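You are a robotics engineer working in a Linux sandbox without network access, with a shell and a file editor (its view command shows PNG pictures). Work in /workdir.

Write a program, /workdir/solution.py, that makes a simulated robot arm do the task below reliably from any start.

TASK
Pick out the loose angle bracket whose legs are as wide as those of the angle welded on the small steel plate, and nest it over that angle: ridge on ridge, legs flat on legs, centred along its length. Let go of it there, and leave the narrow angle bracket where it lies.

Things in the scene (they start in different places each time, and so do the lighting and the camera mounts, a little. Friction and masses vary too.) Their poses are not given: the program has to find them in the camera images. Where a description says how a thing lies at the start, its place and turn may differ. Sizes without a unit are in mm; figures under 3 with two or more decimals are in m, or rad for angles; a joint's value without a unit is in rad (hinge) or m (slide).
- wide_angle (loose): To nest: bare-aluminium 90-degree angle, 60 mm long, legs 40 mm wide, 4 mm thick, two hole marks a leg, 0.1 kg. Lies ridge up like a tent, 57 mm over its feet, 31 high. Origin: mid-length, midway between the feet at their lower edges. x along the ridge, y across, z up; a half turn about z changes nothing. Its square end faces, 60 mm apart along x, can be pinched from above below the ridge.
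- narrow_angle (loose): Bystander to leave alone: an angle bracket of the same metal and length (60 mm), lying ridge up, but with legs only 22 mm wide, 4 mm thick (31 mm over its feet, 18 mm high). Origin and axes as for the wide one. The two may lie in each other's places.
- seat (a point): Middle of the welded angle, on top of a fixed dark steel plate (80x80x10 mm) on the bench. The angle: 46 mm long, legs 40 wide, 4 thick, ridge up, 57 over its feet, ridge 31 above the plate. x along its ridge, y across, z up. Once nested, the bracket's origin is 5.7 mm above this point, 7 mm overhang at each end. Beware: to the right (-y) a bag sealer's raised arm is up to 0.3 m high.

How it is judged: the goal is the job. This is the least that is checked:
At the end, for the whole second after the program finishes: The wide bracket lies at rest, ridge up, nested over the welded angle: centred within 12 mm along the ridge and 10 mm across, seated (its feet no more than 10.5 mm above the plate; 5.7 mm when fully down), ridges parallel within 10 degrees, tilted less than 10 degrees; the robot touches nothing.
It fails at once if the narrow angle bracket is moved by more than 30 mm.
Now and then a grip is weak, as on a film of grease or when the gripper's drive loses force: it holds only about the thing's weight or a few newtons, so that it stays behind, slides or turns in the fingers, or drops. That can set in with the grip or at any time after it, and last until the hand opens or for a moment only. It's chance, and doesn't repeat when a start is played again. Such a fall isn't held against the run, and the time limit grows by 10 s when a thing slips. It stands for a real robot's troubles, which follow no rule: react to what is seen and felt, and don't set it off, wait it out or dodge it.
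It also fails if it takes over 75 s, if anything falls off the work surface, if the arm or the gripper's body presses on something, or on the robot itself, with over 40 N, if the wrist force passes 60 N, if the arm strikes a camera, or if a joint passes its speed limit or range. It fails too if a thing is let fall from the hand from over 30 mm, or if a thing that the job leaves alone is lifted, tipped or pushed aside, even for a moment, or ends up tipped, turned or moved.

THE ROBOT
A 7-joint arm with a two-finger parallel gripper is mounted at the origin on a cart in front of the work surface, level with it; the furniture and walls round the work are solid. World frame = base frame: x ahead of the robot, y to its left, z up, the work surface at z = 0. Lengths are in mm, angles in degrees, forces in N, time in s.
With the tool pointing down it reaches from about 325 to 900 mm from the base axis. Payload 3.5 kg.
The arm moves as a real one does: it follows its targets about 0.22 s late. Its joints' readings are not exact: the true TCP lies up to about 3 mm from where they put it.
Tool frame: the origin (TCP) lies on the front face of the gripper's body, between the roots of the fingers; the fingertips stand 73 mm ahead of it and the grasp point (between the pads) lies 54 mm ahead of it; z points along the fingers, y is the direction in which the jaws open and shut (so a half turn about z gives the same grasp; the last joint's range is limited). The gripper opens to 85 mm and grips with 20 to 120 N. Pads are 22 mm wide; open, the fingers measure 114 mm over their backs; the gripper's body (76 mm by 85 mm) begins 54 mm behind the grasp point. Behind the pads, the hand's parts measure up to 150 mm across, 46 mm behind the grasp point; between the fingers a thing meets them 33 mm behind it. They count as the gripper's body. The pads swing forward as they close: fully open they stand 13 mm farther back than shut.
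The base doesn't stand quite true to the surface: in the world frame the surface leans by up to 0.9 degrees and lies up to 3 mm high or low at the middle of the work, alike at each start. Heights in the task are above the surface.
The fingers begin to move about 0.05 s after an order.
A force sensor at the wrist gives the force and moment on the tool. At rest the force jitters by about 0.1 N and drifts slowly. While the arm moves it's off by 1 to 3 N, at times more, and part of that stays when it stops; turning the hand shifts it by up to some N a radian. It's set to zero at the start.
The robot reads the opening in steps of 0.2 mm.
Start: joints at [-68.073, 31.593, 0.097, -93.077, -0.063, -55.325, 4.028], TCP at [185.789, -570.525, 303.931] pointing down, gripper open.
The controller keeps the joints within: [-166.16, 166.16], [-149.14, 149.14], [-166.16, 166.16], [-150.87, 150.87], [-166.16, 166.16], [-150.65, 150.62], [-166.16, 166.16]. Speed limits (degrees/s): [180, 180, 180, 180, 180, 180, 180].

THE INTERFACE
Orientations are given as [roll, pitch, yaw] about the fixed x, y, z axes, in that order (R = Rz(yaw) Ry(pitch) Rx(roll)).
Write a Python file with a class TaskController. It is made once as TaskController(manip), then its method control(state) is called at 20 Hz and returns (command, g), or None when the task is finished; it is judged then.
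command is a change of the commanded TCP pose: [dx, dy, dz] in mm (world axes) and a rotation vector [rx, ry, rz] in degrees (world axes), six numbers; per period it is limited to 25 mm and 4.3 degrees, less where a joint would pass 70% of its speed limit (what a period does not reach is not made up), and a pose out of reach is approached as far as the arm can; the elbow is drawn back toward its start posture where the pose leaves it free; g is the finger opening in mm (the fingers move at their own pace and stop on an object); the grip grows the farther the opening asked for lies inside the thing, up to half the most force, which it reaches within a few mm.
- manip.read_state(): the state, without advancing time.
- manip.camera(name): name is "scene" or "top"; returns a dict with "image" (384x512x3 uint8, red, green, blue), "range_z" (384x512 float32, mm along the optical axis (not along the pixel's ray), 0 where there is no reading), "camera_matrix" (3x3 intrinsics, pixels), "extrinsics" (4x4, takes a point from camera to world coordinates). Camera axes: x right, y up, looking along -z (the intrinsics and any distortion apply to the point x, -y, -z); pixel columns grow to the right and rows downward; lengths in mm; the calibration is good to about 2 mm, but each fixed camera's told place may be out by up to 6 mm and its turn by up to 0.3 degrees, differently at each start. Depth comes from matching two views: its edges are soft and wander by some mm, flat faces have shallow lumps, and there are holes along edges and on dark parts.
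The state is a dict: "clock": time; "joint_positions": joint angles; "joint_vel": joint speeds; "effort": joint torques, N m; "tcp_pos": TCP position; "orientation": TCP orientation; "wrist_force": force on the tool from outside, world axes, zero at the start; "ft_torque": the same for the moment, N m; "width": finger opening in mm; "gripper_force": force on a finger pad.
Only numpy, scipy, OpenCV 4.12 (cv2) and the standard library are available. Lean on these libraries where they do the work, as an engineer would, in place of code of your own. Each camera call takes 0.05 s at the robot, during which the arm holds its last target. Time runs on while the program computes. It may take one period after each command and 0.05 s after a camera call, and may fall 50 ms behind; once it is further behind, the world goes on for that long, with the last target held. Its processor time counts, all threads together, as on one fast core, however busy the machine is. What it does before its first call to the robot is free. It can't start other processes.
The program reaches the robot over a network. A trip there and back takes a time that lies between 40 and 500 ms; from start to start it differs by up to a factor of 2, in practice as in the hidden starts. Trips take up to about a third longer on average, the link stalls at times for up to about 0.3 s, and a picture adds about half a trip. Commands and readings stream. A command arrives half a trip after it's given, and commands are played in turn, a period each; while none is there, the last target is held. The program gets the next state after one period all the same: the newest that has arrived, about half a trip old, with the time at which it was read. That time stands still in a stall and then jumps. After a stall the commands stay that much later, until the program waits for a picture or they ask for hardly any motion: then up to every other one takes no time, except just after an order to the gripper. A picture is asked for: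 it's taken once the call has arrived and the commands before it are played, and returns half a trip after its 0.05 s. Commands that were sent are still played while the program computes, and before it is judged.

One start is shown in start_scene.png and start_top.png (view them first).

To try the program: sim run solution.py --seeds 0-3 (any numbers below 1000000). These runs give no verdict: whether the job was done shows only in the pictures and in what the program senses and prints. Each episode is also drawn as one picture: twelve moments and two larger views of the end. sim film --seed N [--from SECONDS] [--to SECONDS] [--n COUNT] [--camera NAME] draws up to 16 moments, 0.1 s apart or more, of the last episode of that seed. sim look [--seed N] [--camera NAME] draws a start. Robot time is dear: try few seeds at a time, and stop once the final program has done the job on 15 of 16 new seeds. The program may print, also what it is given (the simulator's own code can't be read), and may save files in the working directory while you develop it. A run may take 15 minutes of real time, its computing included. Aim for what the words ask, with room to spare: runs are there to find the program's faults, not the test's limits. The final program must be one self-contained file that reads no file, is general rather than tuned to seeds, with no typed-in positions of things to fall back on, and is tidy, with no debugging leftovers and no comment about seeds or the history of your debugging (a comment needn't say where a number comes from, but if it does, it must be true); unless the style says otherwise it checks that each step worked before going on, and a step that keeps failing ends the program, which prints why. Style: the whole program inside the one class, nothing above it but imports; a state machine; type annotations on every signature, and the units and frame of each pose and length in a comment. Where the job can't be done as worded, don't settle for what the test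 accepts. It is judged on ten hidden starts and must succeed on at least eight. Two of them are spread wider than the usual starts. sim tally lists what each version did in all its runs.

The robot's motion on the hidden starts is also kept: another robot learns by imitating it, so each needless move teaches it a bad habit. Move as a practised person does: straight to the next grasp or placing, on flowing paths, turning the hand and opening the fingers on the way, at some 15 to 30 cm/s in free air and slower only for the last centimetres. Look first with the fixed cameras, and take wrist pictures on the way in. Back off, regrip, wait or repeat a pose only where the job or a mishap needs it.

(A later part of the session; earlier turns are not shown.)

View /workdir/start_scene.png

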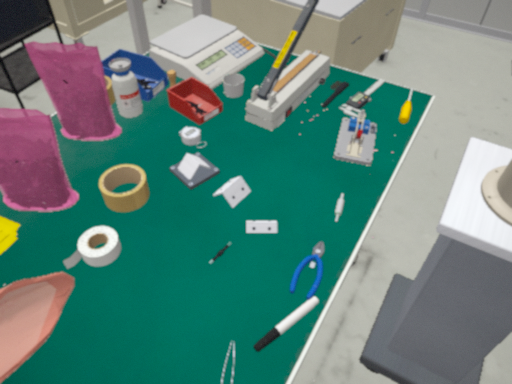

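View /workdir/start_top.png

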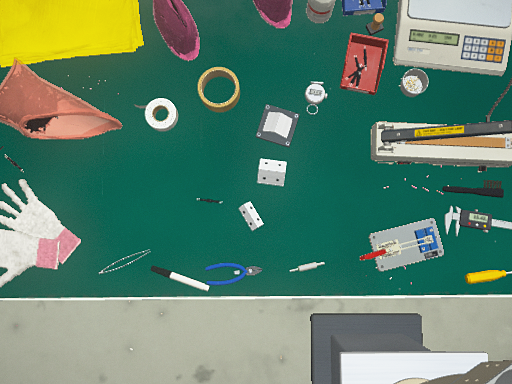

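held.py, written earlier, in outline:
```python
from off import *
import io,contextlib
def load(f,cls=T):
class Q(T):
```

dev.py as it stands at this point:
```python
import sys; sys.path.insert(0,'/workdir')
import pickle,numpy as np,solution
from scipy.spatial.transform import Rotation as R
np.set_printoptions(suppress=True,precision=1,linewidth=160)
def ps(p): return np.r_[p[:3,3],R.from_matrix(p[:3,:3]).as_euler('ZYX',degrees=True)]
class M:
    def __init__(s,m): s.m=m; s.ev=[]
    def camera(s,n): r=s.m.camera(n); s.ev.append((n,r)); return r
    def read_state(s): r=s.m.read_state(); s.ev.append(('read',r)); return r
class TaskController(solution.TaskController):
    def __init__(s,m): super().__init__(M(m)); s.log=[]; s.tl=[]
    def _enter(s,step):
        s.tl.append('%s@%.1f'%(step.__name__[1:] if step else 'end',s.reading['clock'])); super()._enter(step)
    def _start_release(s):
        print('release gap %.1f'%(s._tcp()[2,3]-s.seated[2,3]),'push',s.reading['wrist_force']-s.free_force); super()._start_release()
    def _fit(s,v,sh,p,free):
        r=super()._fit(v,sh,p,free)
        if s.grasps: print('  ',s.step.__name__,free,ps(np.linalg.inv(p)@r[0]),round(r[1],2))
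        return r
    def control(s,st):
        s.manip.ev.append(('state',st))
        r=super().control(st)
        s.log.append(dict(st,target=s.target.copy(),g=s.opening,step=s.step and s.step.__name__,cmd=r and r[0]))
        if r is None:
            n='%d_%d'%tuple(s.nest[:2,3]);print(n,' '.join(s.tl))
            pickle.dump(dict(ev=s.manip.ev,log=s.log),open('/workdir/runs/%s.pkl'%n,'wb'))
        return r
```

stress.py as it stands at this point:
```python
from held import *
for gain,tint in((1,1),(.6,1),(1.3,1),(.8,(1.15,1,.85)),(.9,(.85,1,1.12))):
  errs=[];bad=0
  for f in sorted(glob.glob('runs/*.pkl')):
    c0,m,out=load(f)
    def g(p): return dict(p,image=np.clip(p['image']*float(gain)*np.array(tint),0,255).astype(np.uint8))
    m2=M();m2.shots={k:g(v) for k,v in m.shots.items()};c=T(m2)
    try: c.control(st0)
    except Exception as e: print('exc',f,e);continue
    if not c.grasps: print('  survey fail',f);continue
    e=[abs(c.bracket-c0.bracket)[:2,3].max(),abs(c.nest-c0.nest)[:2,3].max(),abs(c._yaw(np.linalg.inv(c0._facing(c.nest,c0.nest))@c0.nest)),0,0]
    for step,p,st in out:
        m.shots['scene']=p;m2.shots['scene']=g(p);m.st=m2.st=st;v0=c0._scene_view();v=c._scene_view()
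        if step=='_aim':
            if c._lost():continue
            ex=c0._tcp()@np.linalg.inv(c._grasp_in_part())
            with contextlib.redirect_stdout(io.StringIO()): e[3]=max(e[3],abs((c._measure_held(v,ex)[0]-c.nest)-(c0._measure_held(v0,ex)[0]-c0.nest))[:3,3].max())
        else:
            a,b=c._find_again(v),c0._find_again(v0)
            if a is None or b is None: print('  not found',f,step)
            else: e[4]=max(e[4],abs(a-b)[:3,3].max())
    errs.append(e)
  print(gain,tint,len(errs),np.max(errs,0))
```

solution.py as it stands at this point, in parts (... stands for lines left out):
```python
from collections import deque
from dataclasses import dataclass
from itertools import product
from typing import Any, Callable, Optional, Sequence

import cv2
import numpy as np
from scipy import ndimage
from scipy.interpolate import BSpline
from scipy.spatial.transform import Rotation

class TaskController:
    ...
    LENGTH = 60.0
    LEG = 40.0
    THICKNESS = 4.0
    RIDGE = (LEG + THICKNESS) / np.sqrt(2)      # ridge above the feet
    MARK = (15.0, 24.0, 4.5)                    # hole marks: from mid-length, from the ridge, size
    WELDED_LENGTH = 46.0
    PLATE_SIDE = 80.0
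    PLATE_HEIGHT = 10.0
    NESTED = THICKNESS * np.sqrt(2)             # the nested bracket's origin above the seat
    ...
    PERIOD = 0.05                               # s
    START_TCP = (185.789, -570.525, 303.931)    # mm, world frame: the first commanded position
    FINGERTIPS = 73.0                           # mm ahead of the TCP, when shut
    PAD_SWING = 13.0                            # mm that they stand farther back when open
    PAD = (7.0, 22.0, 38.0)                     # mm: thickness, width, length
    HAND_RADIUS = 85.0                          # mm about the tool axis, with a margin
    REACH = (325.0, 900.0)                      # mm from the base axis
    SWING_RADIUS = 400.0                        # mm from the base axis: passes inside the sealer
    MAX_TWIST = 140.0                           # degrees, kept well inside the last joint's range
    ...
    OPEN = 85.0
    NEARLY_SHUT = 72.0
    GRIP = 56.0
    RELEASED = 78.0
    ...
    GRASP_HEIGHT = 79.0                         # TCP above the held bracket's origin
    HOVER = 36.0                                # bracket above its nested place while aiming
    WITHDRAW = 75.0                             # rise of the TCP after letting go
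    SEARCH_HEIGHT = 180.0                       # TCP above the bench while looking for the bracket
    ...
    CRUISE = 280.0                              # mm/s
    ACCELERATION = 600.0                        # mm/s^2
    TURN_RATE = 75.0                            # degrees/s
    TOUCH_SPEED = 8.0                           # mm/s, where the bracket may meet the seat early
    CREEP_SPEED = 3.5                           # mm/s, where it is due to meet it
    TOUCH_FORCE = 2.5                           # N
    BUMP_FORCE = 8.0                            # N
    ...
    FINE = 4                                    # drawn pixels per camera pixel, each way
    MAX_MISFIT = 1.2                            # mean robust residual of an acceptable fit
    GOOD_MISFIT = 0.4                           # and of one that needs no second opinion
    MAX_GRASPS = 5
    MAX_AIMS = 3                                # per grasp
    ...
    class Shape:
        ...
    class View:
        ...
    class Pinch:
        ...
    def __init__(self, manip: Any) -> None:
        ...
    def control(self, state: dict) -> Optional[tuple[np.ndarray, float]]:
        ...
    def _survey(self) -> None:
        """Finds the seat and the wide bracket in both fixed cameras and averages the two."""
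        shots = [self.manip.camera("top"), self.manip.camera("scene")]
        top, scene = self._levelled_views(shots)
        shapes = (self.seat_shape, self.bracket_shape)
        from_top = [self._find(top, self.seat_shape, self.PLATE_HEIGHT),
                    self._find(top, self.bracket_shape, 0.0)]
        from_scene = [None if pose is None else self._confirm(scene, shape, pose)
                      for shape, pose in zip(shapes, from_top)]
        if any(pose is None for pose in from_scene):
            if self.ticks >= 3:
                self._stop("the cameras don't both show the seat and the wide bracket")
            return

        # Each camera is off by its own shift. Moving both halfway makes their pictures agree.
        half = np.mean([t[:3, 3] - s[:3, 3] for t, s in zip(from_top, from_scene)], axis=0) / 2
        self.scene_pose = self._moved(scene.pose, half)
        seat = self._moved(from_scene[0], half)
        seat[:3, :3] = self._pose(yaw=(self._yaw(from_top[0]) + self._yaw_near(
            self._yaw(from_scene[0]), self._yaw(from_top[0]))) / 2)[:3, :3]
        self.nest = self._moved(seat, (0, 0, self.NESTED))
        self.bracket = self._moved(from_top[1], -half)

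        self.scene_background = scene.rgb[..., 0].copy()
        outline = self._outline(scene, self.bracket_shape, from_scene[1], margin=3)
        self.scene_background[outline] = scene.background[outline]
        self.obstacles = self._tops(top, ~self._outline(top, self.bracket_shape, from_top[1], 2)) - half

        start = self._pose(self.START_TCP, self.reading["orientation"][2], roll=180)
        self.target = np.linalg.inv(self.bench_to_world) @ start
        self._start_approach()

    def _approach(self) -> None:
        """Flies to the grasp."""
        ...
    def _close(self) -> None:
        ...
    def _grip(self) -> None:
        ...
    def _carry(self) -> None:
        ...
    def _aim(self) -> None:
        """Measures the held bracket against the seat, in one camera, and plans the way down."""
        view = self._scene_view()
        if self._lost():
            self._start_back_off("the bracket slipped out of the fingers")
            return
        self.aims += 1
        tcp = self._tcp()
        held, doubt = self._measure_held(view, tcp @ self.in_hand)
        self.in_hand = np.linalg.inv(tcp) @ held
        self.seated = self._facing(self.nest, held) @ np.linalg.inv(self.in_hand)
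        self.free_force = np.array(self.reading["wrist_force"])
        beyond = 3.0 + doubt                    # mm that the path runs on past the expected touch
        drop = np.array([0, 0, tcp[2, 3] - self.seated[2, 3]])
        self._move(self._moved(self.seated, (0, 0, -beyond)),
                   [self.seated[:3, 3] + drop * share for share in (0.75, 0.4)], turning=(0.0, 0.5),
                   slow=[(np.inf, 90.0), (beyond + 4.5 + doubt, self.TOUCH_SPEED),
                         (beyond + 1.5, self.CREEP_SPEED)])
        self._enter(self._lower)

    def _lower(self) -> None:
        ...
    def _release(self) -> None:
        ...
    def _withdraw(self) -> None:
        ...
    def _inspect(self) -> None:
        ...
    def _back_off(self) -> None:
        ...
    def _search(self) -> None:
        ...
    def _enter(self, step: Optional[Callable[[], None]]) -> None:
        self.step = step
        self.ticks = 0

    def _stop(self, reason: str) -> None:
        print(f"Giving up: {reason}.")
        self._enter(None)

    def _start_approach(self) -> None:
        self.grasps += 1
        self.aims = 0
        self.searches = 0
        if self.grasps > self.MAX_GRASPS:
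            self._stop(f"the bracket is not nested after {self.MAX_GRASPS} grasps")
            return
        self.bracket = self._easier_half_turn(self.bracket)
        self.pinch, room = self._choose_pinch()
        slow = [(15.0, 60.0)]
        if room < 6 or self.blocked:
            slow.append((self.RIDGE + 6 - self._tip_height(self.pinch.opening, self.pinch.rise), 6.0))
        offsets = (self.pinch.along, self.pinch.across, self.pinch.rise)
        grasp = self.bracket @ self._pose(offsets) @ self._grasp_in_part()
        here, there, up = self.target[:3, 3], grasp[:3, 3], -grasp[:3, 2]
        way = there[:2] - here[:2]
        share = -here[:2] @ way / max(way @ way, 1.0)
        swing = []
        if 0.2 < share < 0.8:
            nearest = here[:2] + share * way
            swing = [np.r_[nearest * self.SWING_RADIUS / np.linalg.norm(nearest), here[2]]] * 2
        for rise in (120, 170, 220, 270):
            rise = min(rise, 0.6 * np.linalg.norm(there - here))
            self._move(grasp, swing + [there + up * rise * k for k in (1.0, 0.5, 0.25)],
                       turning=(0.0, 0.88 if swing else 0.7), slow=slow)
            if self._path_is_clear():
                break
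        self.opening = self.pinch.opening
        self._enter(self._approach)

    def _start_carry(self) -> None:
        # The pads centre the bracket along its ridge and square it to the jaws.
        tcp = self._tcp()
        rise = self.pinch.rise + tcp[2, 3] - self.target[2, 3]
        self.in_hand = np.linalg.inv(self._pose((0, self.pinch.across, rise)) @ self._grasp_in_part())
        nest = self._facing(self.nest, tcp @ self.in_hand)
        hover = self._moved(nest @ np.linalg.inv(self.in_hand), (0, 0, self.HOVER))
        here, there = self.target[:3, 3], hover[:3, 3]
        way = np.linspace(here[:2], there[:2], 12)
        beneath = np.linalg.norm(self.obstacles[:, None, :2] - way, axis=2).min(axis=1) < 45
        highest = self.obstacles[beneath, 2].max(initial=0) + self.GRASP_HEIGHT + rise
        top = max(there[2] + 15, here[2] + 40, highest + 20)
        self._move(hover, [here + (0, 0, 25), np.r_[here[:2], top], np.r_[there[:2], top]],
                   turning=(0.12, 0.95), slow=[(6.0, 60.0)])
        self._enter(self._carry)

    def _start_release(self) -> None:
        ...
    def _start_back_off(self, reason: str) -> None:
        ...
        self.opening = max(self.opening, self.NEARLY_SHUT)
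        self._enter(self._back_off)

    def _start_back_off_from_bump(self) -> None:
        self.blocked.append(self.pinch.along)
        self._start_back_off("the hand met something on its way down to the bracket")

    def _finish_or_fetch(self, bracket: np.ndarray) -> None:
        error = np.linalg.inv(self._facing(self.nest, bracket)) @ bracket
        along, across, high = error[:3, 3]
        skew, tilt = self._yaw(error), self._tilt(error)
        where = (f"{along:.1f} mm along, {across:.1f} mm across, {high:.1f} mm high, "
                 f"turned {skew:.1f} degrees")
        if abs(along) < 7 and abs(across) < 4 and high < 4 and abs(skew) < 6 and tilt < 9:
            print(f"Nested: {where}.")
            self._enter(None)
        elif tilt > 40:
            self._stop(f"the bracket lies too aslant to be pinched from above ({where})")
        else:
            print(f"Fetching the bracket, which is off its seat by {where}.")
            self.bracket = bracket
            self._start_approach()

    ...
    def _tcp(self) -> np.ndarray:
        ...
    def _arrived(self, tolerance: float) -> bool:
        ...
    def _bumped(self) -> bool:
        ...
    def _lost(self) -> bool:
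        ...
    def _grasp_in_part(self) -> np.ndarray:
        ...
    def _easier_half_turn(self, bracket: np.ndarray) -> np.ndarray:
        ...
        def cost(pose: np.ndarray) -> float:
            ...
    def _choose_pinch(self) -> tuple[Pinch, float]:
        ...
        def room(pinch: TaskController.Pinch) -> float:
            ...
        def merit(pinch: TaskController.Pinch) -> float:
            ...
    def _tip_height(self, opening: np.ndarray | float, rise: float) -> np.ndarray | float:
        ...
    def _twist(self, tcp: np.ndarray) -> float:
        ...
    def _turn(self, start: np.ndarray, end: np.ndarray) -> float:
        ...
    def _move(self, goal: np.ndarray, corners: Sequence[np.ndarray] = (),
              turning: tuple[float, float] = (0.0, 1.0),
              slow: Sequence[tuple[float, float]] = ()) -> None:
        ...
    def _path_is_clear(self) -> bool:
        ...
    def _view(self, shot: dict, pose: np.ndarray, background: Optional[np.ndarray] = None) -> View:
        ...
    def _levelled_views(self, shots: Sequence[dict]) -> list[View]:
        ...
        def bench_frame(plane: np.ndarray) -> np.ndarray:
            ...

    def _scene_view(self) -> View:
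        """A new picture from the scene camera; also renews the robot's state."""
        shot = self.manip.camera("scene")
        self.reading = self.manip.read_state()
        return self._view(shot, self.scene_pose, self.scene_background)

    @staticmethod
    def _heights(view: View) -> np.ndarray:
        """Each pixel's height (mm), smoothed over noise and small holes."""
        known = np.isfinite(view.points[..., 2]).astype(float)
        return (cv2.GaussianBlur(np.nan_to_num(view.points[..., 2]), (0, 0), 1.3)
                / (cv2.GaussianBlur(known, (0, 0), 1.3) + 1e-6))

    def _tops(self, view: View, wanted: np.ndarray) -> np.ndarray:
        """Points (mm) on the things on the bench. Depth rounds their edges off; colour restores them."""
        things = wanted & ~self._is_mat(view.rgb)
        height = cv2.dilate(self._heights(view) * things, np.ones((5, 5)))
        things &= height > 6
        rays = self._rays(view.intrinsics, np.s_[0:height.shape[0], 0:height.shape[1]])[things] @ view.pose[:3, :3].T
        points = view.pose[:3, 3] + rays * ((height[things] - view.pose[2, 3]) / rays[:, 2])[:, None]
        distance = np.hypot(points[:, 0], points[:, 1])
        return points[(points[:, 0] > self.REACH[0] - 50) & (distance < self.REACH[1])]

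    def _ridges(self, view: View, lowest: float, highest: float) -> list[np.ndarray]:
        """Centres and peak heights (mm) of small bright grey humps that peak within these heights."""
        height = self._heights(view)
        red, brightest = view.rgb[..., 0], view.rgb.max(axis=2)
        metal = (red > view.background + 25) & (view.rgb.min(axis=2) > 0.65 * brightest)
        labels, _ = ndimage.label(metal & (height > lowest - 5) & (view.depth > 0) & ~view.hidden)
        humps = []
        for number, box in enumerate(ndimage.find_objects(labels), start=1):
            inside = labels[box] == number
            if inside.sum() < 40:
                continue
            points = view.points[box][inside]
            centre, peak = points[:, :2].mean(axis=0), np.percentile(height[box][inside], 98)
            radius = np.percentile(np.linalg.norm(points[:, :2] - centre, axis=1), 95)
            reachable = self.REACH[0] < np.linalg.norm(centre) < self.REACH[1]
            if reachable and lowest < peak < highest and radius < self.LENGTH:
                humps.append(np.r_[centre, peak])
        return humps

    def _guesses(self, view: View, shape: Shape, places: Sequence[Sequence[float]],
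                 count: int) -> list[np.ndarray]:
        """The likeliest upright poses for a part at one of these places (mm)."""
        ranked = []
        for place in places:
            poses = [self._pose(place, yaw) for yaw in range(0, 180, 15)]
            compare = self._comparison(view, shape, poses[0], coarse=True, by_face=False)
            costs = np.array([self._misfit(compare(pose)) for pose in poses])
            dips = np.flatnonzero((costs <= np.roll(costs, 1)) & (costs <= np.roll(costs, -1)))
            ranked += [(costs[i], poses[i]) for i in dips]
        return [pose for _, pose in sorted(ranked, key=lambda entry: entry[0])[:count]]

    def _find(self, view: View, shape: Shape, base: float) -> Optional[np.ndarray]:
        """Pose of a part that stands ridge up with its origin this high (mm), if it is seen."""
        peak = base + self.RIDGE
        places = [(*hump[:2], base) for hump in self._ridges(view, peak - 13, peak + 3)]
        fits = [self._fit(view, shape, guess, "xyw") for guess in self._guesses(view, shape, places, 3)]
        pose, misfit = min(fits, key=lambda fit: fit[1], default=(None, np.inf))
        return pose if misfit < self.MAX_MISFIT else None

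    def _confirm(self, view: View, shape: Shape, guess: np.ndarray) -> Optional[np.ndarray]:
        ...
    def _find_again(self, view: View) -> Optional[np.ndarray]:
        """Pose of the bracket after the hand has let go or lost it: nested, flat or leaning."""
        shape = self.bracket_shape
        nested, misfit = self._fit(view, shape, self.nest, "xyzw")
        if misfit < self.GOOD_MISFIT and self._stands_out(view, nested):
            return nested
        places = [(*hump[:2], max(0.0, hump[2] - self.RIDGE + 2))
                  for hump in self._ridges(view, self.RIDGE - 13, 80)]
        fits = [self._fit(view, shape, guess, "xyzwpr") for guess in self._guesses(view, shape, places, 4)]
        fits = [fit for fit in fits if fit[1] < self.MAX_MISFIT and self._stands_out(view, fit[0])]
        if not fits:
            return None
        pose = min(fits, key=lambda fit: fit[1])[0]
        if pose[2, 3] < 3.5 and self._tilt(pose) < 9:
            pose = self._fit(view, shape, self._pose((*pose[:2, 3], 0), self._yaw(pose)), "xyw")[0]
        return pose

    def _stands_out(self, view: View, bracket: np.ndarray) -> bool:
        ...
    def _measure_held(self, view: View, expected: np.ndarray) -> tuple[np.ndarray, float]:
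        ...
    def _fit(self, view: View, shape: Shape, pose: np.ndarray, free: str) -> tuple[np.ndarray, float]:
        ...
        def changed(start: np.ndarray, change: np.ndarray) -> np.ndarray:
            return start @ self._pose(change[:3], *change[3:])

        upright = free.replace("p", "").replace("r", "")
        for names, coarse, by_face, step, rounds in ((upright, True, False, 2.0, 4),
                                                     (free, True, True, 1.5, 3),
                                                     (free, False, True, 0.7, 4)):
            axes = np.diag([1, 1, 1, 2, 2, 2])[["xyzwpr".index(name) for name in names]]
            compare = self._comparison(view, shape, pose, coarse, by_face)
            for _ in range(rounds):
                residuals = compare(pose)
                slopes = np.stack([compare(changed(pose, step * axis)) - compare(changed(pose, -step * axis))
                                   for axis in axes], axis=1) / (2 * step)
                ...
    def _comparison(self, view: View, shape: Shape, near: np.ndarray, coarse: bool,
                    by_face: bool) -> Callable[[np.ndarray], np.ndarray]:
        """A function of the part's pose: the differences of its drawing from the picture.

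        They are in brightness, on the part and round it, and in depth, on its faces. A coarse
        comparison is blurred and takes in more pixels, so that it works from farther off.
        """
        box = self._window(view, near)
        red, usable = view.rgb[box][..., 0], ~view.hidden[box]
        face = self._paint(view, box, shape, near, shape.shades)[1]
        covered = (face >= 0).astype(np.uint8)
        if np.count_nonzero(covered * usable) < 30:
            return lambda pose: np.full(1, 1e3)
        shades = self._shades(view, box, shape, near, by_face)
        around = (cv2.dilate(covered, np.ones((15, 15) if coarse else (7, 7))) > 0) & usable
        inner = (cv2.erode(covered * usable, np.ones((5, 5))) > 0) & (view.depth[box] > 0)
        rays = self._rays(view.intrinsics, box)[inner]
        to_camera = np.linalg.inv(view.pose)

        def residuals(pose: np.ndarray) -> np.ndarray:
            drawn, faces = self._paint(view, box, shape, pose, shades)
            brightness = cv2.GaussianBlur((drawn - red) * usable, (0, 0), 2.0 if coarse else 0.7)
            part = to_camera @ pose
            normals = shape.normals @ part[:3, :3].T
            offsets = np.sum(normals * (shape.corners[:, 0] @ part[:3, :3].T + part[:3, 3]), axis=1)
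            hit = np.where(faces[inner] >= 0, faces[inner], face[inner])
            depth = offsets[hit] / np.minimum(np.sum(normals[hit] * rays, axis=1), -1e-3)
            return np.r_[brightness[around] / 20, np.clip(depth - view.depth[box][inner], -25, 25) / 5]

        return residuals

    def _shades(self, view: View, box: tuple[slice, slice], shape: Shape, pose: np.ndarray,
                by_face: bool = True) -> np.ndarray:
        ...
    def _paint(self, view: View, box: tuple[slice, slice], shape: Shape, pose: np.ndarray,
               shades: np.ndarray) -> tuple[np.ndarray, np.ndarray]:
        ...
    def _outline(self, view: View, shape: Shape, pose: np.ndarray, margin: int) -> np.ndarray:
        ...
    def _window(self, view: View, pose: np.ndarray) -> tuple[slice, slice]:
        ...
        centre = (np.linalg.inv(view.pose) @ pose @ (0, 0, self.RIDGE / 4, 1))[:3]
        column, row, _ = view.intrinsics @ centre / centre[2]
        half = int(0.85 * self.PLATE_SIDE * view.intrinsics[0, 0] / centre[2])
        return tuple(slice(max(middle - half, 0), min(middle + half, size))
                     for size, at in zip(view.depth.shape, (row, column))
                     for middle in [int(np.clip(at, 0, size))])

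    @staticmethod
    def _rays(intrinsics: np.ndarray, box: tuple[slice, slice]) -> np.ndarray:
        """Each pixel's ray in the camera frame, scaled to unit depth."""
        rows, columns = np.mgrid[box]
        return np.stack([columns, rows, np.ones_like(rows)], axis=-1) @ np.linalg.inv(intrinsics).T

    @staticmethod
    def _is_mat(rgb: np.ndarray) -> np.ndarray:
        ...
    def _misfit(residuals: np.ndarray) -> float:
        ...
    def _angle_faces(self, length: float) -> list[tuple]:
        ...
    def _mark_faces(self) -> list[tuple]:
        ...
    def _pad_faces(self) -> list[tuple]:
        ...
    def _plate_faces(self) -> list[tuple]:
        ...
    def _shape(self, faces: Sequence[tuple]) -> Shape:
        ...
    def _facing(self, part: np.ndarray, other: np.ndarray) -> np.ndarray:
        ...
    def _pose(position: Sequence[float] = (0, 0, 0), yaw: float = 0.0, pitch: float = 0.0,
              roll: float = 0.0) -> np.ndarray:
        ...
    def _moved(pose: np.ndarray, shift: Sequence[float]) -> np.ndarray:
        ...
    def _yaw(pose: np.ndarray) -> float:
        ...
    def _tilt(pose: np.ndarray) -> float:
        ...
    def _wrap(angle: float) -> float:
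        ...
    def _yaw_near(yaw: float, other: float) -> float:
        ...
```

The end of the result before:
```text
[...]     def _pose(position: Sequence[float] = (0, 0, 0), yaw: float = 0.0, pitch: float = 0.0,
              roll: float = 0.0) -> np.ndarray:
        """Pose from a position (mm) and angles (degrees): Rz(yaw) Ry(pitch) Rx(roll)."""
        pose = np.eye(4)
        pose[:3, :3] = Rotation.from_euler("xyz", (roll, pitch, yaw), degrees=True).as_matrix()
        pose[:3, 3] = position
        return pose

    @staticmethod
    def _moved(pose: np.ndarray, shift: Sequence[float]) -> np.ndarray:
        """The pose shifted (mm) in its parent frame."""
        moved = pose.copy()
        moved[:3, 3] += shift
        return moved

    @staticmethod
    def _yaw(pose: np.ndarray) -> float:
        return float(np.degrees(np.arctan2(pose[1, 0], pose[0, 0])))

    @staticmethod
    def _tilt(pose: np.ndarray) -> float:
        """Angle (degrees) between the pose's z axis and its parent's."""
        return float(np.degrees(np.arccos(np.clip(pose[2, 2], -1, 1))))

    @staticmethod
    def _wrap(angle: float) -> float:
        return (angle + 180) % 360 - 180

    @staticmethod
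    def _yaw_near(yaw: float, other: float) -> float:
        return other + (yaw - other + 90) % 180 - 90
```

```bash
cd /workdir; python3 - <<'E'
exec(open('ed.py').read())
rep("from itertools import product\n","from itertools import product\nfrom operator import itemgetter\n")
s=s.replace("key=lambda fit: fit[1]","key=itemgetter(1)").replace("key=lambda entry: entry[0]","key=itemgetter(0)")
rep("""        if np.count_nonzero(covered * usable) < 30:
            return lambda pose: np.full(1, 1e3)
""","""        in_sight = np.count_nonzero(covered * usable) >= 30
""")
rep("""        def residuals(pose: np.ndarray) -> np.ndarray:
""","""        def residuals(pose: np.ndarray) -> np.ndarray:
            if not in_sight:
                return np.full(1, 1e3)
""")
between("        shots = [self.manip","        start = self._pose(self.START",'''        top, scene = self._levelled_views([self.manip.camera("top"), self.manip.camera("scene")])
        seat = self._find(top, self.seat_shape, self.PLATE_HEIGHT)
        bracket = self._find(top, self.bracket_shape, 0.0)
        shifts = []                             # mm: from each part in the top view to the scene view
        if seat is not None and bracket is not None:
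            seat_again = self._confirm(scene, self.seat_shape, seat)
            bracket_again = self._confirm(scene, self.bracket_shape, bracket)
            shifts = [again[:3, 3] - first[:3, 3] for first, again in
                      ((seat, seat_again), (bracket, bracket_again)) if again is not None]
        if not shifts:
            if self.ticks >= 3:
                self._stop("the cameras don't show the seat and the wide bracket")
            return

        # Each camera is off by its own shift. Moving both halfway makes their pictures agree.
        half = np.mean(shifts, axis=0) / 2
        self.scene_pose = self._moved(scene.pose, -half)
        self.bracket = self._moved(bracket, half)
        self.nest = self._moved(seat, half + (0, 0, self.NESTED))
        if seat_again is not None:
            # The scene camera guides the placing, so its own idea of the seat's place counts.
            yaw = self._yaw(seat) + self._wrap(self._yaw(seat_again) - self._yaw(seat)) / 2
            self.nest = self._pose(seat_again[:3, 3] - half + (0, 0, self.NESTED), yaw)

        outline = self._outline(scene, self.bracket_shape, self._moved(bracket, 2 * half), margin=4)
        self.scene_background = np.where(outline, scene.background, scene.rgb[..., 0])
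        outline = self._outline(top, self.bracket_shape, bracket, margin=2)
        self.obstacles = self._tops(top, ~outline) + half

''')
i=s.index("\n    @staticmethod\n    def _yaw_near");s=s[:i]
between("        way = there[:2] - here[:2]","        for rise in",'''        way = there[:2] - here[:2]
        swing = []                              # a long flight keeps to the swing radius abreast of the base
        if np.linalg.norm(way) > self.SWING_RADIUS:
            nearest = here[:2] - way * (here[:2] @ way) / (way @ way)
            swing = [np.r_[nearest * self.SWING_RADIUS / np.linalg.norm(nearest), here[2]]] * 2
''')
rep("        swing = []                              # a long flight keeps to the swing radius abreast of the base\n","        swing = []                              # a long flight passes the base at the swing radius\n")
rep("        tcp = self._tcp()\n        rise =","        tcp = self._tcp()\n        self.blocked.clear()\n        rise =")
rep("""        # The pads centre the bracket along its ridge and square it to the jaws.
""","""        \"\"\"Plans the arc to the seat. The pads have centred the bracket and squared it to the jaws.\"\"\"
""")
rep("    def _start_approach(self) -> None:\n","    def _start_approach(self) -> None:\n        \"\"\"Chooses the grasp and plans the lowest flight to it that clears what stands about.\"\"\"\n")
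rep("    def _finish_or_fetch(self, bracket: np.ndarray) -> None:\n","    def _finish_or_fetch(self, bracket: np.ndarray) -> None:\n        \"\"\"Ends the job if a bracket at this pose is nested, and else goes to pick it up again.\"\"\"\n")
rep("self._ridges(view, peak - 13, peak + 3)","self._ridges(view, peak - 16, peak + 7)")
rep("self._ridges(view, self.RIDGE - 13, 80)","self._ridges(view, self.RIDGE - 16, 80)")
rep("(height > lowest - 5)","(height > lowest - 3)")
rep("""        \"\"\"Of the bracket's two equal poses, the one grasped with less turning, within the wrist's range.\"\"\"""","""        \"\"\"Of the bracket's two equal poses, the one that needs less turning and suits the wrist.\"\"\"""")
rep("""        rays = self._rays(view.intrinsics, np.s_[0:height.shape[0], 0:height.shape[1]])[things] @ view.pose[:3, :3].T
""","""        rays = self._rays(view.intrinsics, np.s_[0:height.shape[0], 0:height.shape[1]])
        rays = rays[things] @ view.pose[:3, :3].T
""")
rep("""        fits = [self._fit(view, shape, guess, "xyzwpr") for guess in self._guesses(view, shape, places, 4)]
""","""        guesses = self._guesses(view, shape, places, 4)
        fits = [self._fit(view, shape, guess, "xyzwpr") for guess in guesses]
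""")
rep("""                slopes = np.stack([compare(changed(pose, step * axis)) - compare(changed(pose, -step * axis))
                                   for axis in axes], axis=1) / (2 * step)""","""                slopes = np.stack([compare(changed(pose, nudge)) - compare(changed(pose, -nudge))
                                   for nudge in step * axes], axis=1) / (2 * step)""")
save()
E
cat > pk.py <<'E'
from held import *
A=[]
for f in sorted(glob.glob('runs/*.pkl')):
    t=time.process_time();c,m,out=load(f,Q);t=time.process_time()-t
    top,_=c._levelled_views([m.shots['top'],m.shots['scene']])
    r=[min(c._ridges(top,b+c.RIDGE-16,b+c.RIDGE+7),key=lambda h:np.linalg.norm(h[:2]-p[:2,3]))[2] for b,p in((0,c.bracket),(10,c.nest))]
    P=np.array(c.path)[:,:3,3];v=np.linalg.norm(np.diff(P,axis=0),axis=1)*20
    mf=[x[1][1] for x in c.last]
    A.append(r+[t,v.max(),np.hypot(P[:,0],P[:,1]).min(),*sorted(mf[:3])[:2],*sorted(mf[3:6])[:2],*mf[6:8]])
print('peakW peakS t vmax rmin seat1 seat2 br1 br2 scS scB');print(np.min(A,0));print(np.max(A,0))
E
OMP_NUM_THREADS=1 python3 pk.py; OMP_NUM_THREADS=1 python3 stress.py; grep -n lambda solution.py; sed -n 318,520p solution.py
```

```text
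peakW peakS t vmax rmin seat1 seat2 br1 br2 scS scB
[ 23.12  33.79   0.31 277.12 382.95   0.38   0.82   0.26   1.29   0.2    0.21]
[ 30.35  41.27   0.38 279.86 404.19   0.66   1.26   0.55   2.78   0.47   0.62]
1 1 23 [0. 0. 0. 0. 0.]
0.6 1 23 [0.27 0.62 0.87 0.82 1.48]
1.3 1 23 [0.19 0.39 0.47 2.83 0.67]
0.8 (1.15, 1, 0.85) 23 [0.16 0.18 0.31 0.38 0.29]
0.9 (0.85, 1, 1.12) 23 [0.22 0.3  0.57 0.58 0.84]
        if self.grasps > self.MAX_GRASPS:
            self._stop(f"the bracket is not nested after {self.MAX_GRASPS} grasps")
            return
        self.bracket = self._easier_half_turn(self.bracket)
        self.pinch, room = self._choose_pinch()
        slow = [(15.0, 60.0)]
        if room < 6 or self.blocked:
            slow.append((self.RIDGE + 6 - self._tip_height(self.pinch.opening, self.pinch.rise), 6.0))
        offsets = (self.pinch.along, self.pinch.across, self.pinch.rise)
        grasp = self.bracket @ self._pose(offsets) @ self._grasp_in_part()
        here, there, up = self.target[:3, 3], grasp[:3, 3], -grasp[:3, 2]
        way = there[:2] - here[:2]
        swing = []                              # a long flight passes the base at the swing radius
        if np.linalg.norm(way) > self.SWING_RADIUS:
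            nearest = here[:2] - way * (here[:2] @ way) / (way @ way)
            swing = [np.r_[nearest * self.SWING_RADIUS / np.linalg.norm(nearest), here[2]]] * 2
        for rise in (120, 170, 220, 270):
            rise = min(rise, 0.6 * np.linalg.norm(there - here))
            self._move(grasp, swing + [there + up * rise * k for k in (1.0, 0.5, 0.25)],
                       turning=(0.0, 0.88 if swing else 0.7), slow=slow)
            if self._path_is_clear():
                break
        self.opening = self.pinch.opening
        self._enter(self._approach)

    def _start_carry(self) -> None:
        """Plans the arc to the seat. The pads have centred the bracket and squared it to the jaws."""
        tcp = self._tcp()
        self.blocked.clear()
        rise = self.pinch.rise + tcp[2, 3] - self.target[2, 3]
        self.in_hand = np.linalg.inv(self._pose((0, self.pinch.across, rise)) @ self._grasp_in_part())
        nest = self._facing(self.nest, tcp @ self.in_hand)
        hover = self._moved(nest @ np.linalg.inv(self.in_hand), (0, 0, self.HOVER))
        here, there = self.target[:3, 3], hover[:3, 3]
        way = np.linspace(here[:2], there[:2], 12)
        beneath = np.linalg.norm(self.obstacles[:, None, :2] - way, axis=2).min(axis=1) < 45
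        highest = self.obstacles[beneath, 2].max(initial=0) + self.GRASP_HEIGHT + rise
        top = max(there[2] + 15, here[2] + 40, highest + 20)
        self._move(hover, [here + (0, 0, 25), np.r_[here[:2], top], np.r_[there[:2], top]],
                   turning=(0.12, 0.95), slow=[(6.0, 60.0)])
        self._enter(self._carry)

    def _start_release(self) -> None:
        self.path.clear()
        self.opening = self.RELEASED
        self._enter(self._release)

    def _start_back_off(self, reason: str) -> None:
        """Goes up over the place where the mishap was felt, opening the fingers."""
        print(f"Looking again: {reason}.")
        here, felt = self.target[:3, 3], self._tcp()[:3, 3]
        height = max(self.SEARCH_HEIGHT, here[2])
        lookout = self._pose((felt[0], felt[1], height), self._yaw(self.target), roll=180)
        self._move(lookout, [np.r_[here[:2], (here[2] + height) / 2]], turning=(0.3, 1.0))
        self.opening = max(self.opening, self.NEARLY_SHUT)
        self._enter(self._back_off)

    def _start_back_off_from_bump(self) -> None:
        self.blocked.append(self.pinch.along)
        self._start_back_off("the hand met something on its way down to the bracket")

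    def _finish_or_fetch(self, bracket: np.ndarray) -> None:
        """Ends the job if a bracket at this pose is nested, and else goes to pick it up again."""
        error = np.linalg.inv(self._facing(self.nest, bracket)) @ bracket
        along, across, high = error[:3, 3]
        skew, tilt = self._yaw(error), self._tilt(error)
        where = (f"{along:.1f} mm along, {across:.1f} mm across, {high:.1f} mm high, "
                 f"turned {skew:.1f} degrees")
        if abs(along) < 7 and abs(across) < 4 and high < 4 and abs(skew) < 6 and tilt < 9:
            print(f"Nested: {where}.")
            self._enter(None)
        elif tilt > 40:
            self._stop(f"the bracket lies too aslant to be pinched from above ({where})")
        else:
            print(f"Fetching the bracket, which is off its seat by {where}.")
            self.bracket = bracket
            self._start_approach()

    # ---------------------------------------------------------------- senses

    def _tcp(self) -> np.ndarray:
        """The measured TCP pose."""
        roll, pitch, yaw = self.reading["orientation"]
        in_world = self._pose(self.reading["tcp_pos"], yaw, pitch, roll)
        return np.linalg.inv(self.bench_to_world) @ in_world

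    def _arrived(self, tolerance: float) -> bool:
        """Whether the TCP is within the tolerance (mm) of its target."""
        return bool(np.linalg.norm(self._tcp()[:3, 3] - self.target[:3, 3]) < tolerance)

    def _bumped(self) -> bool:
        """Whether the wrist force has just jumped; its offset drifts too much for a fixed level.

        The reading is rougher in fast flight than low down, where the hand is slow.
        """
        jump = self.forces[-1] - self.forces[0]
        low = self._tcp()[2, 3] < self.bracket[2, 3] + self.GRASP_HEIGHT + 35
        return bool(np.linalg.norm(jump) > 2.5 * self.BUMP_FORCE or (low and jump[2] > self.BUMP_FORCE))

    def _lost(self) -> bool:
        """Whether the fingers have closed to where no bracket can be between them."""
        return self.reading["width"] < self.GRIP + 1 and self.reading["gripper_force"] < 10

    # ---------------------------------------------------------------- motion

    def _grasp_in_part(self) -> np.ndarray:
        """TCP pose in the bracket's frame: from above, the jaws along the ridge."""
        return self._pose((0, 0, self.GRASP_HEIGHT), yaw=90, roll=180)

    def _easier_half_turn(self, bracket: np.ndarray) -> np.ndarray:
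        """Of the bracket's two equal poses, the one that needs less turning and suits the wrist."""
        def cost(pose: np.ndarray) -> float:
            grasp = pose @ self._grasp_in_part()
            place = self._facing(self.nest, pose) @ self._grasp_in_part()
            excess = max(abs(self._twist(grasp)), abs(self._twist(place)), self.MAX_TWIST)
            return (100 * excess + abs(self._turn(self.target, grasp))
                    + abs(self._twist(grasp) - self._twist(self.target)))
        return min((bracket, bracket @ self._pose(yaw=180)), key=cost)

    def _choose_pinch(self) -> tuple[Pinch, float]:
        """The plainest pinch that leaves the fingers room, and that room (mm)."""
        points = (self.obstacles - self.bracket[:3, 3]) @ self.bracket[:3, :3]
        x, y, z = points[(np.abs(points[:, 0]) < 75) & (np.abs(points[:, 1]) < 30)].T
        half = self.LENGTH / 2

        def room(pinch: TaskController.Pinch) -> float:
            out = np.abs(x - pinch.along)
            # A finger covers this point lowest with its back, on its way in.
            passing = np.clip(2 * (out - self.PAD[0]), self.LENGTH, pinch.opening)
            above_tip = z - self._tip_height(passing, pinch.rise)
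            back = pinch.opening / 2 + self.PAD[0] + np.clip(above_tip / 4, 0, 7)
            apart = np.max([out - back, half - out, np.abs(y - pinch.across) - self.PAD[1] / 2,
                            -2 * above_tip], axis=0)
            return min(apart.min(initial=9.0), pinch.opening / 2 - half - abs(pinch.along))

        def merit(pinch: TaskController.Pinch) -> float:
            return (room(pinch) - 0.15 * (pinch.rise + abs(pinch.along) + abs(pinch.across))
                    + 0.02 * pinch.opening - 5 * self.blocked.count(pinch.along))

        choices = product((self.OPEN, 79, self.NEARLY_SHUT), (0, 3, -3, 6, -6), (0, 4, -4), (0, 5, 9))
        best = max((self.Pinch(*choice) for choice in choices), key=merit)
        return best, room(best)

    def _tip_height(self, opening: np.ndarray | float, rise: float) -> np.ndarray | float:
        """Fingertips above the bracket's feet (mm) at this opening, in a pinch raised this much."""
        swing = self.PAD_SWING * (opening / self.OPEN) ** 2
        return self.GRASP_HEIGHT + rise - self.FINGERTIPS + swing

    def _twist(self, tcp: np.ndarray) -> float:
        """About the last joint's angle (degrees) for a downward TCP pose."""
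        return self._wrap(np.degrees(np.arctan2(tcp[1, 3], tcp[0, 3])) - self._yaw(tcp))

    def _turn(self, start: np.ndarray, end: np.ndarray) -> float:
        """Change of yaw (degrees) between two TCP poses, the way round that the last joint allows."""
        swing = self._wrap(self._yaw(end) + self._twist(end) - self._yaw(start) - self._twist(start))
        return swing - (self._twist(end) - self._twist(start))

    def _move(self, goal: np.ndarray, corners: Sequence[np.ndarray] = (),
              turning: tuple[float, float] = (0.0, 1.0),
              slow: Sequence[tuple[float, float]] = ()) -> None:
        """Replaces the path by a smooth one from the present target to the goal TCP pose.

        corners: points (mm) that the path rounds. turning: the shares of its length between which
        the hand turns. slow: pairs of a distance from the goal (mm) and the speed within it (mm/s).
        """
        polygon = np.array([self.target[:3, 3], *corners, goal[:3, 3]])
        degree = min(3, len(polygon) - 1)
        knots = np.r_[np.zeros(degree), np.linspace(0, 1, len(polygon) - degree + 1), np.ones(degree)]
        points = BSpline(knots, polygon, degree)(np.linspace(0, 1, 400))
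        steps = np.maximum(np.linalg.norm(np.diff(points, axis=0), axis=1), 1e-6)
        run = np.r_[0, np.cumsum(steps)]

        turn = self._turn(self.target, goal)
        turned = Rotation.from_euler("z", turn, degrees=True) * Rotation.from_matrix(self.target[:3, :3])
        lean = (turned.inv() * Rotation.from_matrix(goal[:3, :3])).as_rotvec(degrees=True)
        share = np.clip((run / run[-1] - turning[0]) / (turning[1] - turning[0]), 0, 1)
        share = share * share * (3 - 2 * share)

        bend = np.linalg.norm(np.gradient(np.gradient(points, run, axis=0), run, axis=0), axis=1)
        twirl = np.gradient(share, run) * np.hypot(turn, np.linalg.norm(lean))
        speed = np.minimum(np.sqrt(1.5 * self.ACCELERATION / (bend + 1e-9)), self.CRUISE)
        speed = np.minimum(speed, self.TURN_RATE / (np.abs(twirl) + 1e-9))
        for distance, limit in slow:
            speed = np.where(run[-1] - run <= distance, np.minimum(speed, limit), speed)
        speed[[0, -1]] = 0
        ramp = 2 * self.ACCELERATION * run
        squared = np.minimum.accumulate(speed ** 2 - ramp) + ramp
        squared = np.minimum.accumulate((squared + ramp)[::-1])[::-1] - ramp
        speed = np.sqrt(np.maximum(squared, 1e-6))
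        times = np.r_[0, np.cumsum(2 * steps / (speed[1:] + speed[:-1]))]

        ticks = np.linspace(0, times[-1], int(times[-1] / self.PERIOD) + 2)[1:]
        share = np.interp(ticks, times, share)[:, None]
        poses = np.tile(np.eye(4), (len(ticks), 1, 1))
        poses[:, :3, 3] = np.stack([np.interp(ticks, times, axis) for axis in points.T], axis=1)
        poses[:, :3, :3] = (Rotation.from_rotvec(share * (0, 0, turn), degrees=True)
                            * Rotation.from_matrix(self.target[:3, :3])
                            * Rotation.from_rotvec(share * lean, degrees=True)).as_matrix()
        self.path = deque(poses)

    def _path_is_clear(self) -> bool:
        """Whether the fingertips pass 25 mm above all tall things until the final descent."""
        tcps = np.array(self.path)[::2, :3, 3]
```

```bash
cd /workdir; cat > slide.py <<'E'
import sys; sys.path.insert(0,'/workdir')
import dev,numpy as np
class TaskController(dev.TaskController):
    def control(s,st):
        r=super().control(st)
        if r is not None and s.step==s._carry and s.grasps==1 and s.aims==0:
            if 14<=s.ticks<19: return r[0],59.6
            if 19<=s.ticks<21: return r[0],60.1
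            if s.ticks==21: return r[0],58.
        return r
E
sim run slide.py --seeds 23-25
```

```text
seed 23: ran (11.22 s, 0.34 s of it while the program computed)
  peaks (forces smoothed over 0.04 s; joint_speed as a share of its limit): {'wrist_N': 6.6, 'joint_speed': 0.16}
  printed:
    Looking again: the bracket slipped out of the fingers.
       _search xyzw [1.4 2.  0.1 0.5 0.  0. ] 0.19
    Nested: 1.4 mm along, 2.0 mm across, 0.1 mm high, turned 0.5 degrees.
    486_138 approach@0.0 close@5.5 grip@6.2 carry@6.5 back_off@8.2 search@9.0 end@9.7
seed 24: ran (18.55 s, 0.5 s of it while the program computed)
  peaks (forces smoothed over 0.04 s; joint_speed as a share of its limit): {'wrist_N': 11.97, 'joint_speed': 0.2}
  printed:
    Looking again: the bracket slipped out of the fingers.
       _search xyzw [ -1.3  -0.6  -8.1 -12.8   0.    0. ] 1.02
       _search xyzwpr [-0.9 -7.2 -0.2 -7.5 -4.1 -3.1] 0.19
       _search xyzwpr [ -0.8  -2.6  -2.6   1.    5.4 -11.9] 2.69
       _search xyw [-1.7  0.4  0.  -3.   0.   0. ] 0.42
    Fetching the bracket, which is off its seat by 77.9 mm along, 41.8 mm across, -15.7 mm high, turned 3.7 degrees.
       _aim xy [-2.5  1.1  0.   0.   0.  -0. ] 0.33
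       _aim xy [ 0.2 -0.   0.   0.   0.  -0. ] 0.19
       _aim xyzr [ 0.  -0.   0.2  0.   0.   3.7] 0.16
    release gap 0.8 push [ 0.4 -1.4  2.5]
       _inspect xyzw [-0.6 -0.7  0.2  0.3  0.   0. ] 0.11
    Nested: -0.6 mm along, -0.7 mm across, 0.2 mm high, turned 0.3 degrees.
    417_230 approach@0.0 close@5.6 grip@6.3 carry@6.6 back_off@8.1 search@9.1 approach@9.5 close@10.7 grip@11.4 carry@11.7 aim@13.2 lower@13.7 release@15.3 withdraw@15.7 inspect@16.6 end@17.1
seed 25: ran (18.87 s, 0.61 s of it while the program computed)
  peaks (forces smoothed over 0.04 s; joint_speed as a share of its limit): {'wrist_N': 14.56, 'joint_speed': 0.38}
  printed:
    Looking again: the bracket slipped out of the fingers.
       _search xyzw [ 6.5 -1.2 -8.6  0.5  0.   0. ] 1.38
       _search xyzwpr [-1.2  4.5  0.2  2.1  2.6  2.5] 0.22
       _search xyzwpr [ 6.4 -6.7  0.3 19.1 -0.5  0.3] 2.01
       _search xyw [ 1.1 -0.4  0.  -0.4  0.   0. ] 0.29
    Fetching the bracket, which is off its seat by 65.2 mm along, -41.9 mm across, -15.7 mm high, turned -19.3 degrees.
       _aim xy [-0.1 -1.9  0.   0.   0.  -0. ] 0.42
       _aim xy [ 0.3 -0.   0.   0.   0.  -0. ] 0.22
       _aim xyzr [ 0.9 -0.8 -1.1 -0.   0.  -3.5] 0.13
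    release gap 1.0 push [-0.8 -0.8  3.8]
       _inspect xyzw [-1.7  1.7 -0.5  0.4  0.   0. ] 0.14
    Nested: -1.7 mm along, 1.7 mm across, -0.5 mm high, turned 0.4 degrees.
    569_165 approach@0.0 close@5.3 grip@6.1 carry@6.4 back_off@7.9 search@8.9 approach@9.5 close@10.6 grip@11.4 carry@11.7 aim@13.2 lower@13.8 release@15.5 withdraw@15.9 inspect@16.8 end@17.4
seed 23 drawn, picture: /workdir/pics/film_39_23.png
seed 24 drawn, picture: /workdir/pics/film_39_24.png
seed 25 drawn, picture: /workdir/pics/film_39_25.png
3 run
```

```bash
cd /workdir; sed -i 's/if 19<=s.ticks<21: return r\[0\],60.1/if s.ticks==19: return r[0],60.1/; s/if s.ticks==21: return r\[0\],58./if s.ticks==20: return r[0],57./' slide.py; sim run slide.py --seeds 23-25
```

```text
seed 23: ran (14.58 s, 0.38 s of it while the program computed)
  peaks (forces smoothed over 0.04 s; joint_speed as a share of its limit): {'wrist_N': 18.64, 'joint_speed': 0.16}
  printed:
       _aim xy [-3.   1.6  0.  -0.   0.  -0. ] 0.71
       _aim xy [-0.6  0.4 -0.  -0.   0.  -0. ] 0.53
       _aim xyzr [ 4.9 -3.3 -5.5 -0.   0.  -0.5] 0.14
    The bracket has slid 5 mm and turned 0 degrees in the fingers.
    release gap 0.2 push [-1.4 -0.8  5.1]
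       _inspect xyzw [-0.5  1.6  0.8  0.5  0.   0. ] 0.17
    Nested: -0.5 mm along, 1.6 mm across, 0.8 mm high, turned 0.5 degrees.
    486_138 approach@0.0 close@5.4 grip@6.2 carry@6.5 aim@8.4 lower@9.1 release@11.2 withdraw@11.7 inspect@12.5 end@13.1
seed 24: ran (16.56 s, 0.41 s of it while the program computed)
  peaks (forces smoothed over 0.04 s; joint_speed as a share of its limit): {'wrist_N': 35.76, 'joint_speed': 0.2}
  printed:
       _aim xy [-1.3 -3.9  0.   0.   0.  -0. ] 0.45
       _aim xy [ 0.1 -0.   0.   0.   0.  -0. ] 0.36
       _aim xyzr [-1.3  3.1 -3.4  0.   0.   3. ] 0.12
    The bracket touched 6 mm too high: aiming again.
       _aim xy [ 1.  -0.4 -0.  -0.   0.  -0. ] 0.62
       _aim xy [ 0. -0.  0. -0.  0. -0.] 0.48
       _aim xyzr [-1.9  4.3 -4.5  0.   0.   3.6] 0.13
    The bracket has slid 4 mm and turned 4 degrees in the fingers.
    release gap 1.4 push [-0.  -2.3  2.8]
       _inspect xyzw [-0.4 -0.8  0.1  0.   0.   0. ] 0.12
    Nested: -0.4 mm along, -0.8 mm across, 0.1 mm high, turned 0.0 degrees.
    417_230 approach@0.0 close@5.6 grip@6.3 carry@6.6 aim@8.6 lower@9.1 carry@10.2 aim@11.1 lower@11.6 release@13.3 withdraw@13.7 inspect@14.6 end@15.1
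seed 25: ran (14.2 s, 0.41 s of it while the program computed)
  peaks (forces smoothed over 0.04 s; joint_speed as a share of its limit): {'wrist_N': 11.4, 'joint_speed': 0.38}
  printed:
       _aim xy [-3.6  0.1  0.   0.   0.   0. ] 0.88
       _aim xy [ 0.1  0.3 -0.   0.   0.   0. ] 0.67
       _aim xyzr [ 4.3 -4.  -5.5  0.   0.  -4.3] 0.17
    The bracket has slid 6 mm and turned 4 degrees in the fingers.
    release gap 1.1 push [-1.  -0.9  3.3]
       _inspect xyzw [-0.4  1.   0.   0.3  0.   0. ] 0.16
    Nested: -0.4 mm along, 1.0 mm across, 0.0 mm high, turned 0.3 degrees.
    569_165 approach@0.0 close@5.3 grip@6.0 carry@6.4 aim@8.4 lower@8.9 release@10.8 withdraw@11.3 inspect@12.1 end@12.7
seed 23 drawn, picture: /workdir/pics/film_42_23.png
seed 24 drawn, picture: /workdir/pics/film_42_24.png
seed 25 drawn, picture: /workdir/pics/film_42_25.png
3 run
```

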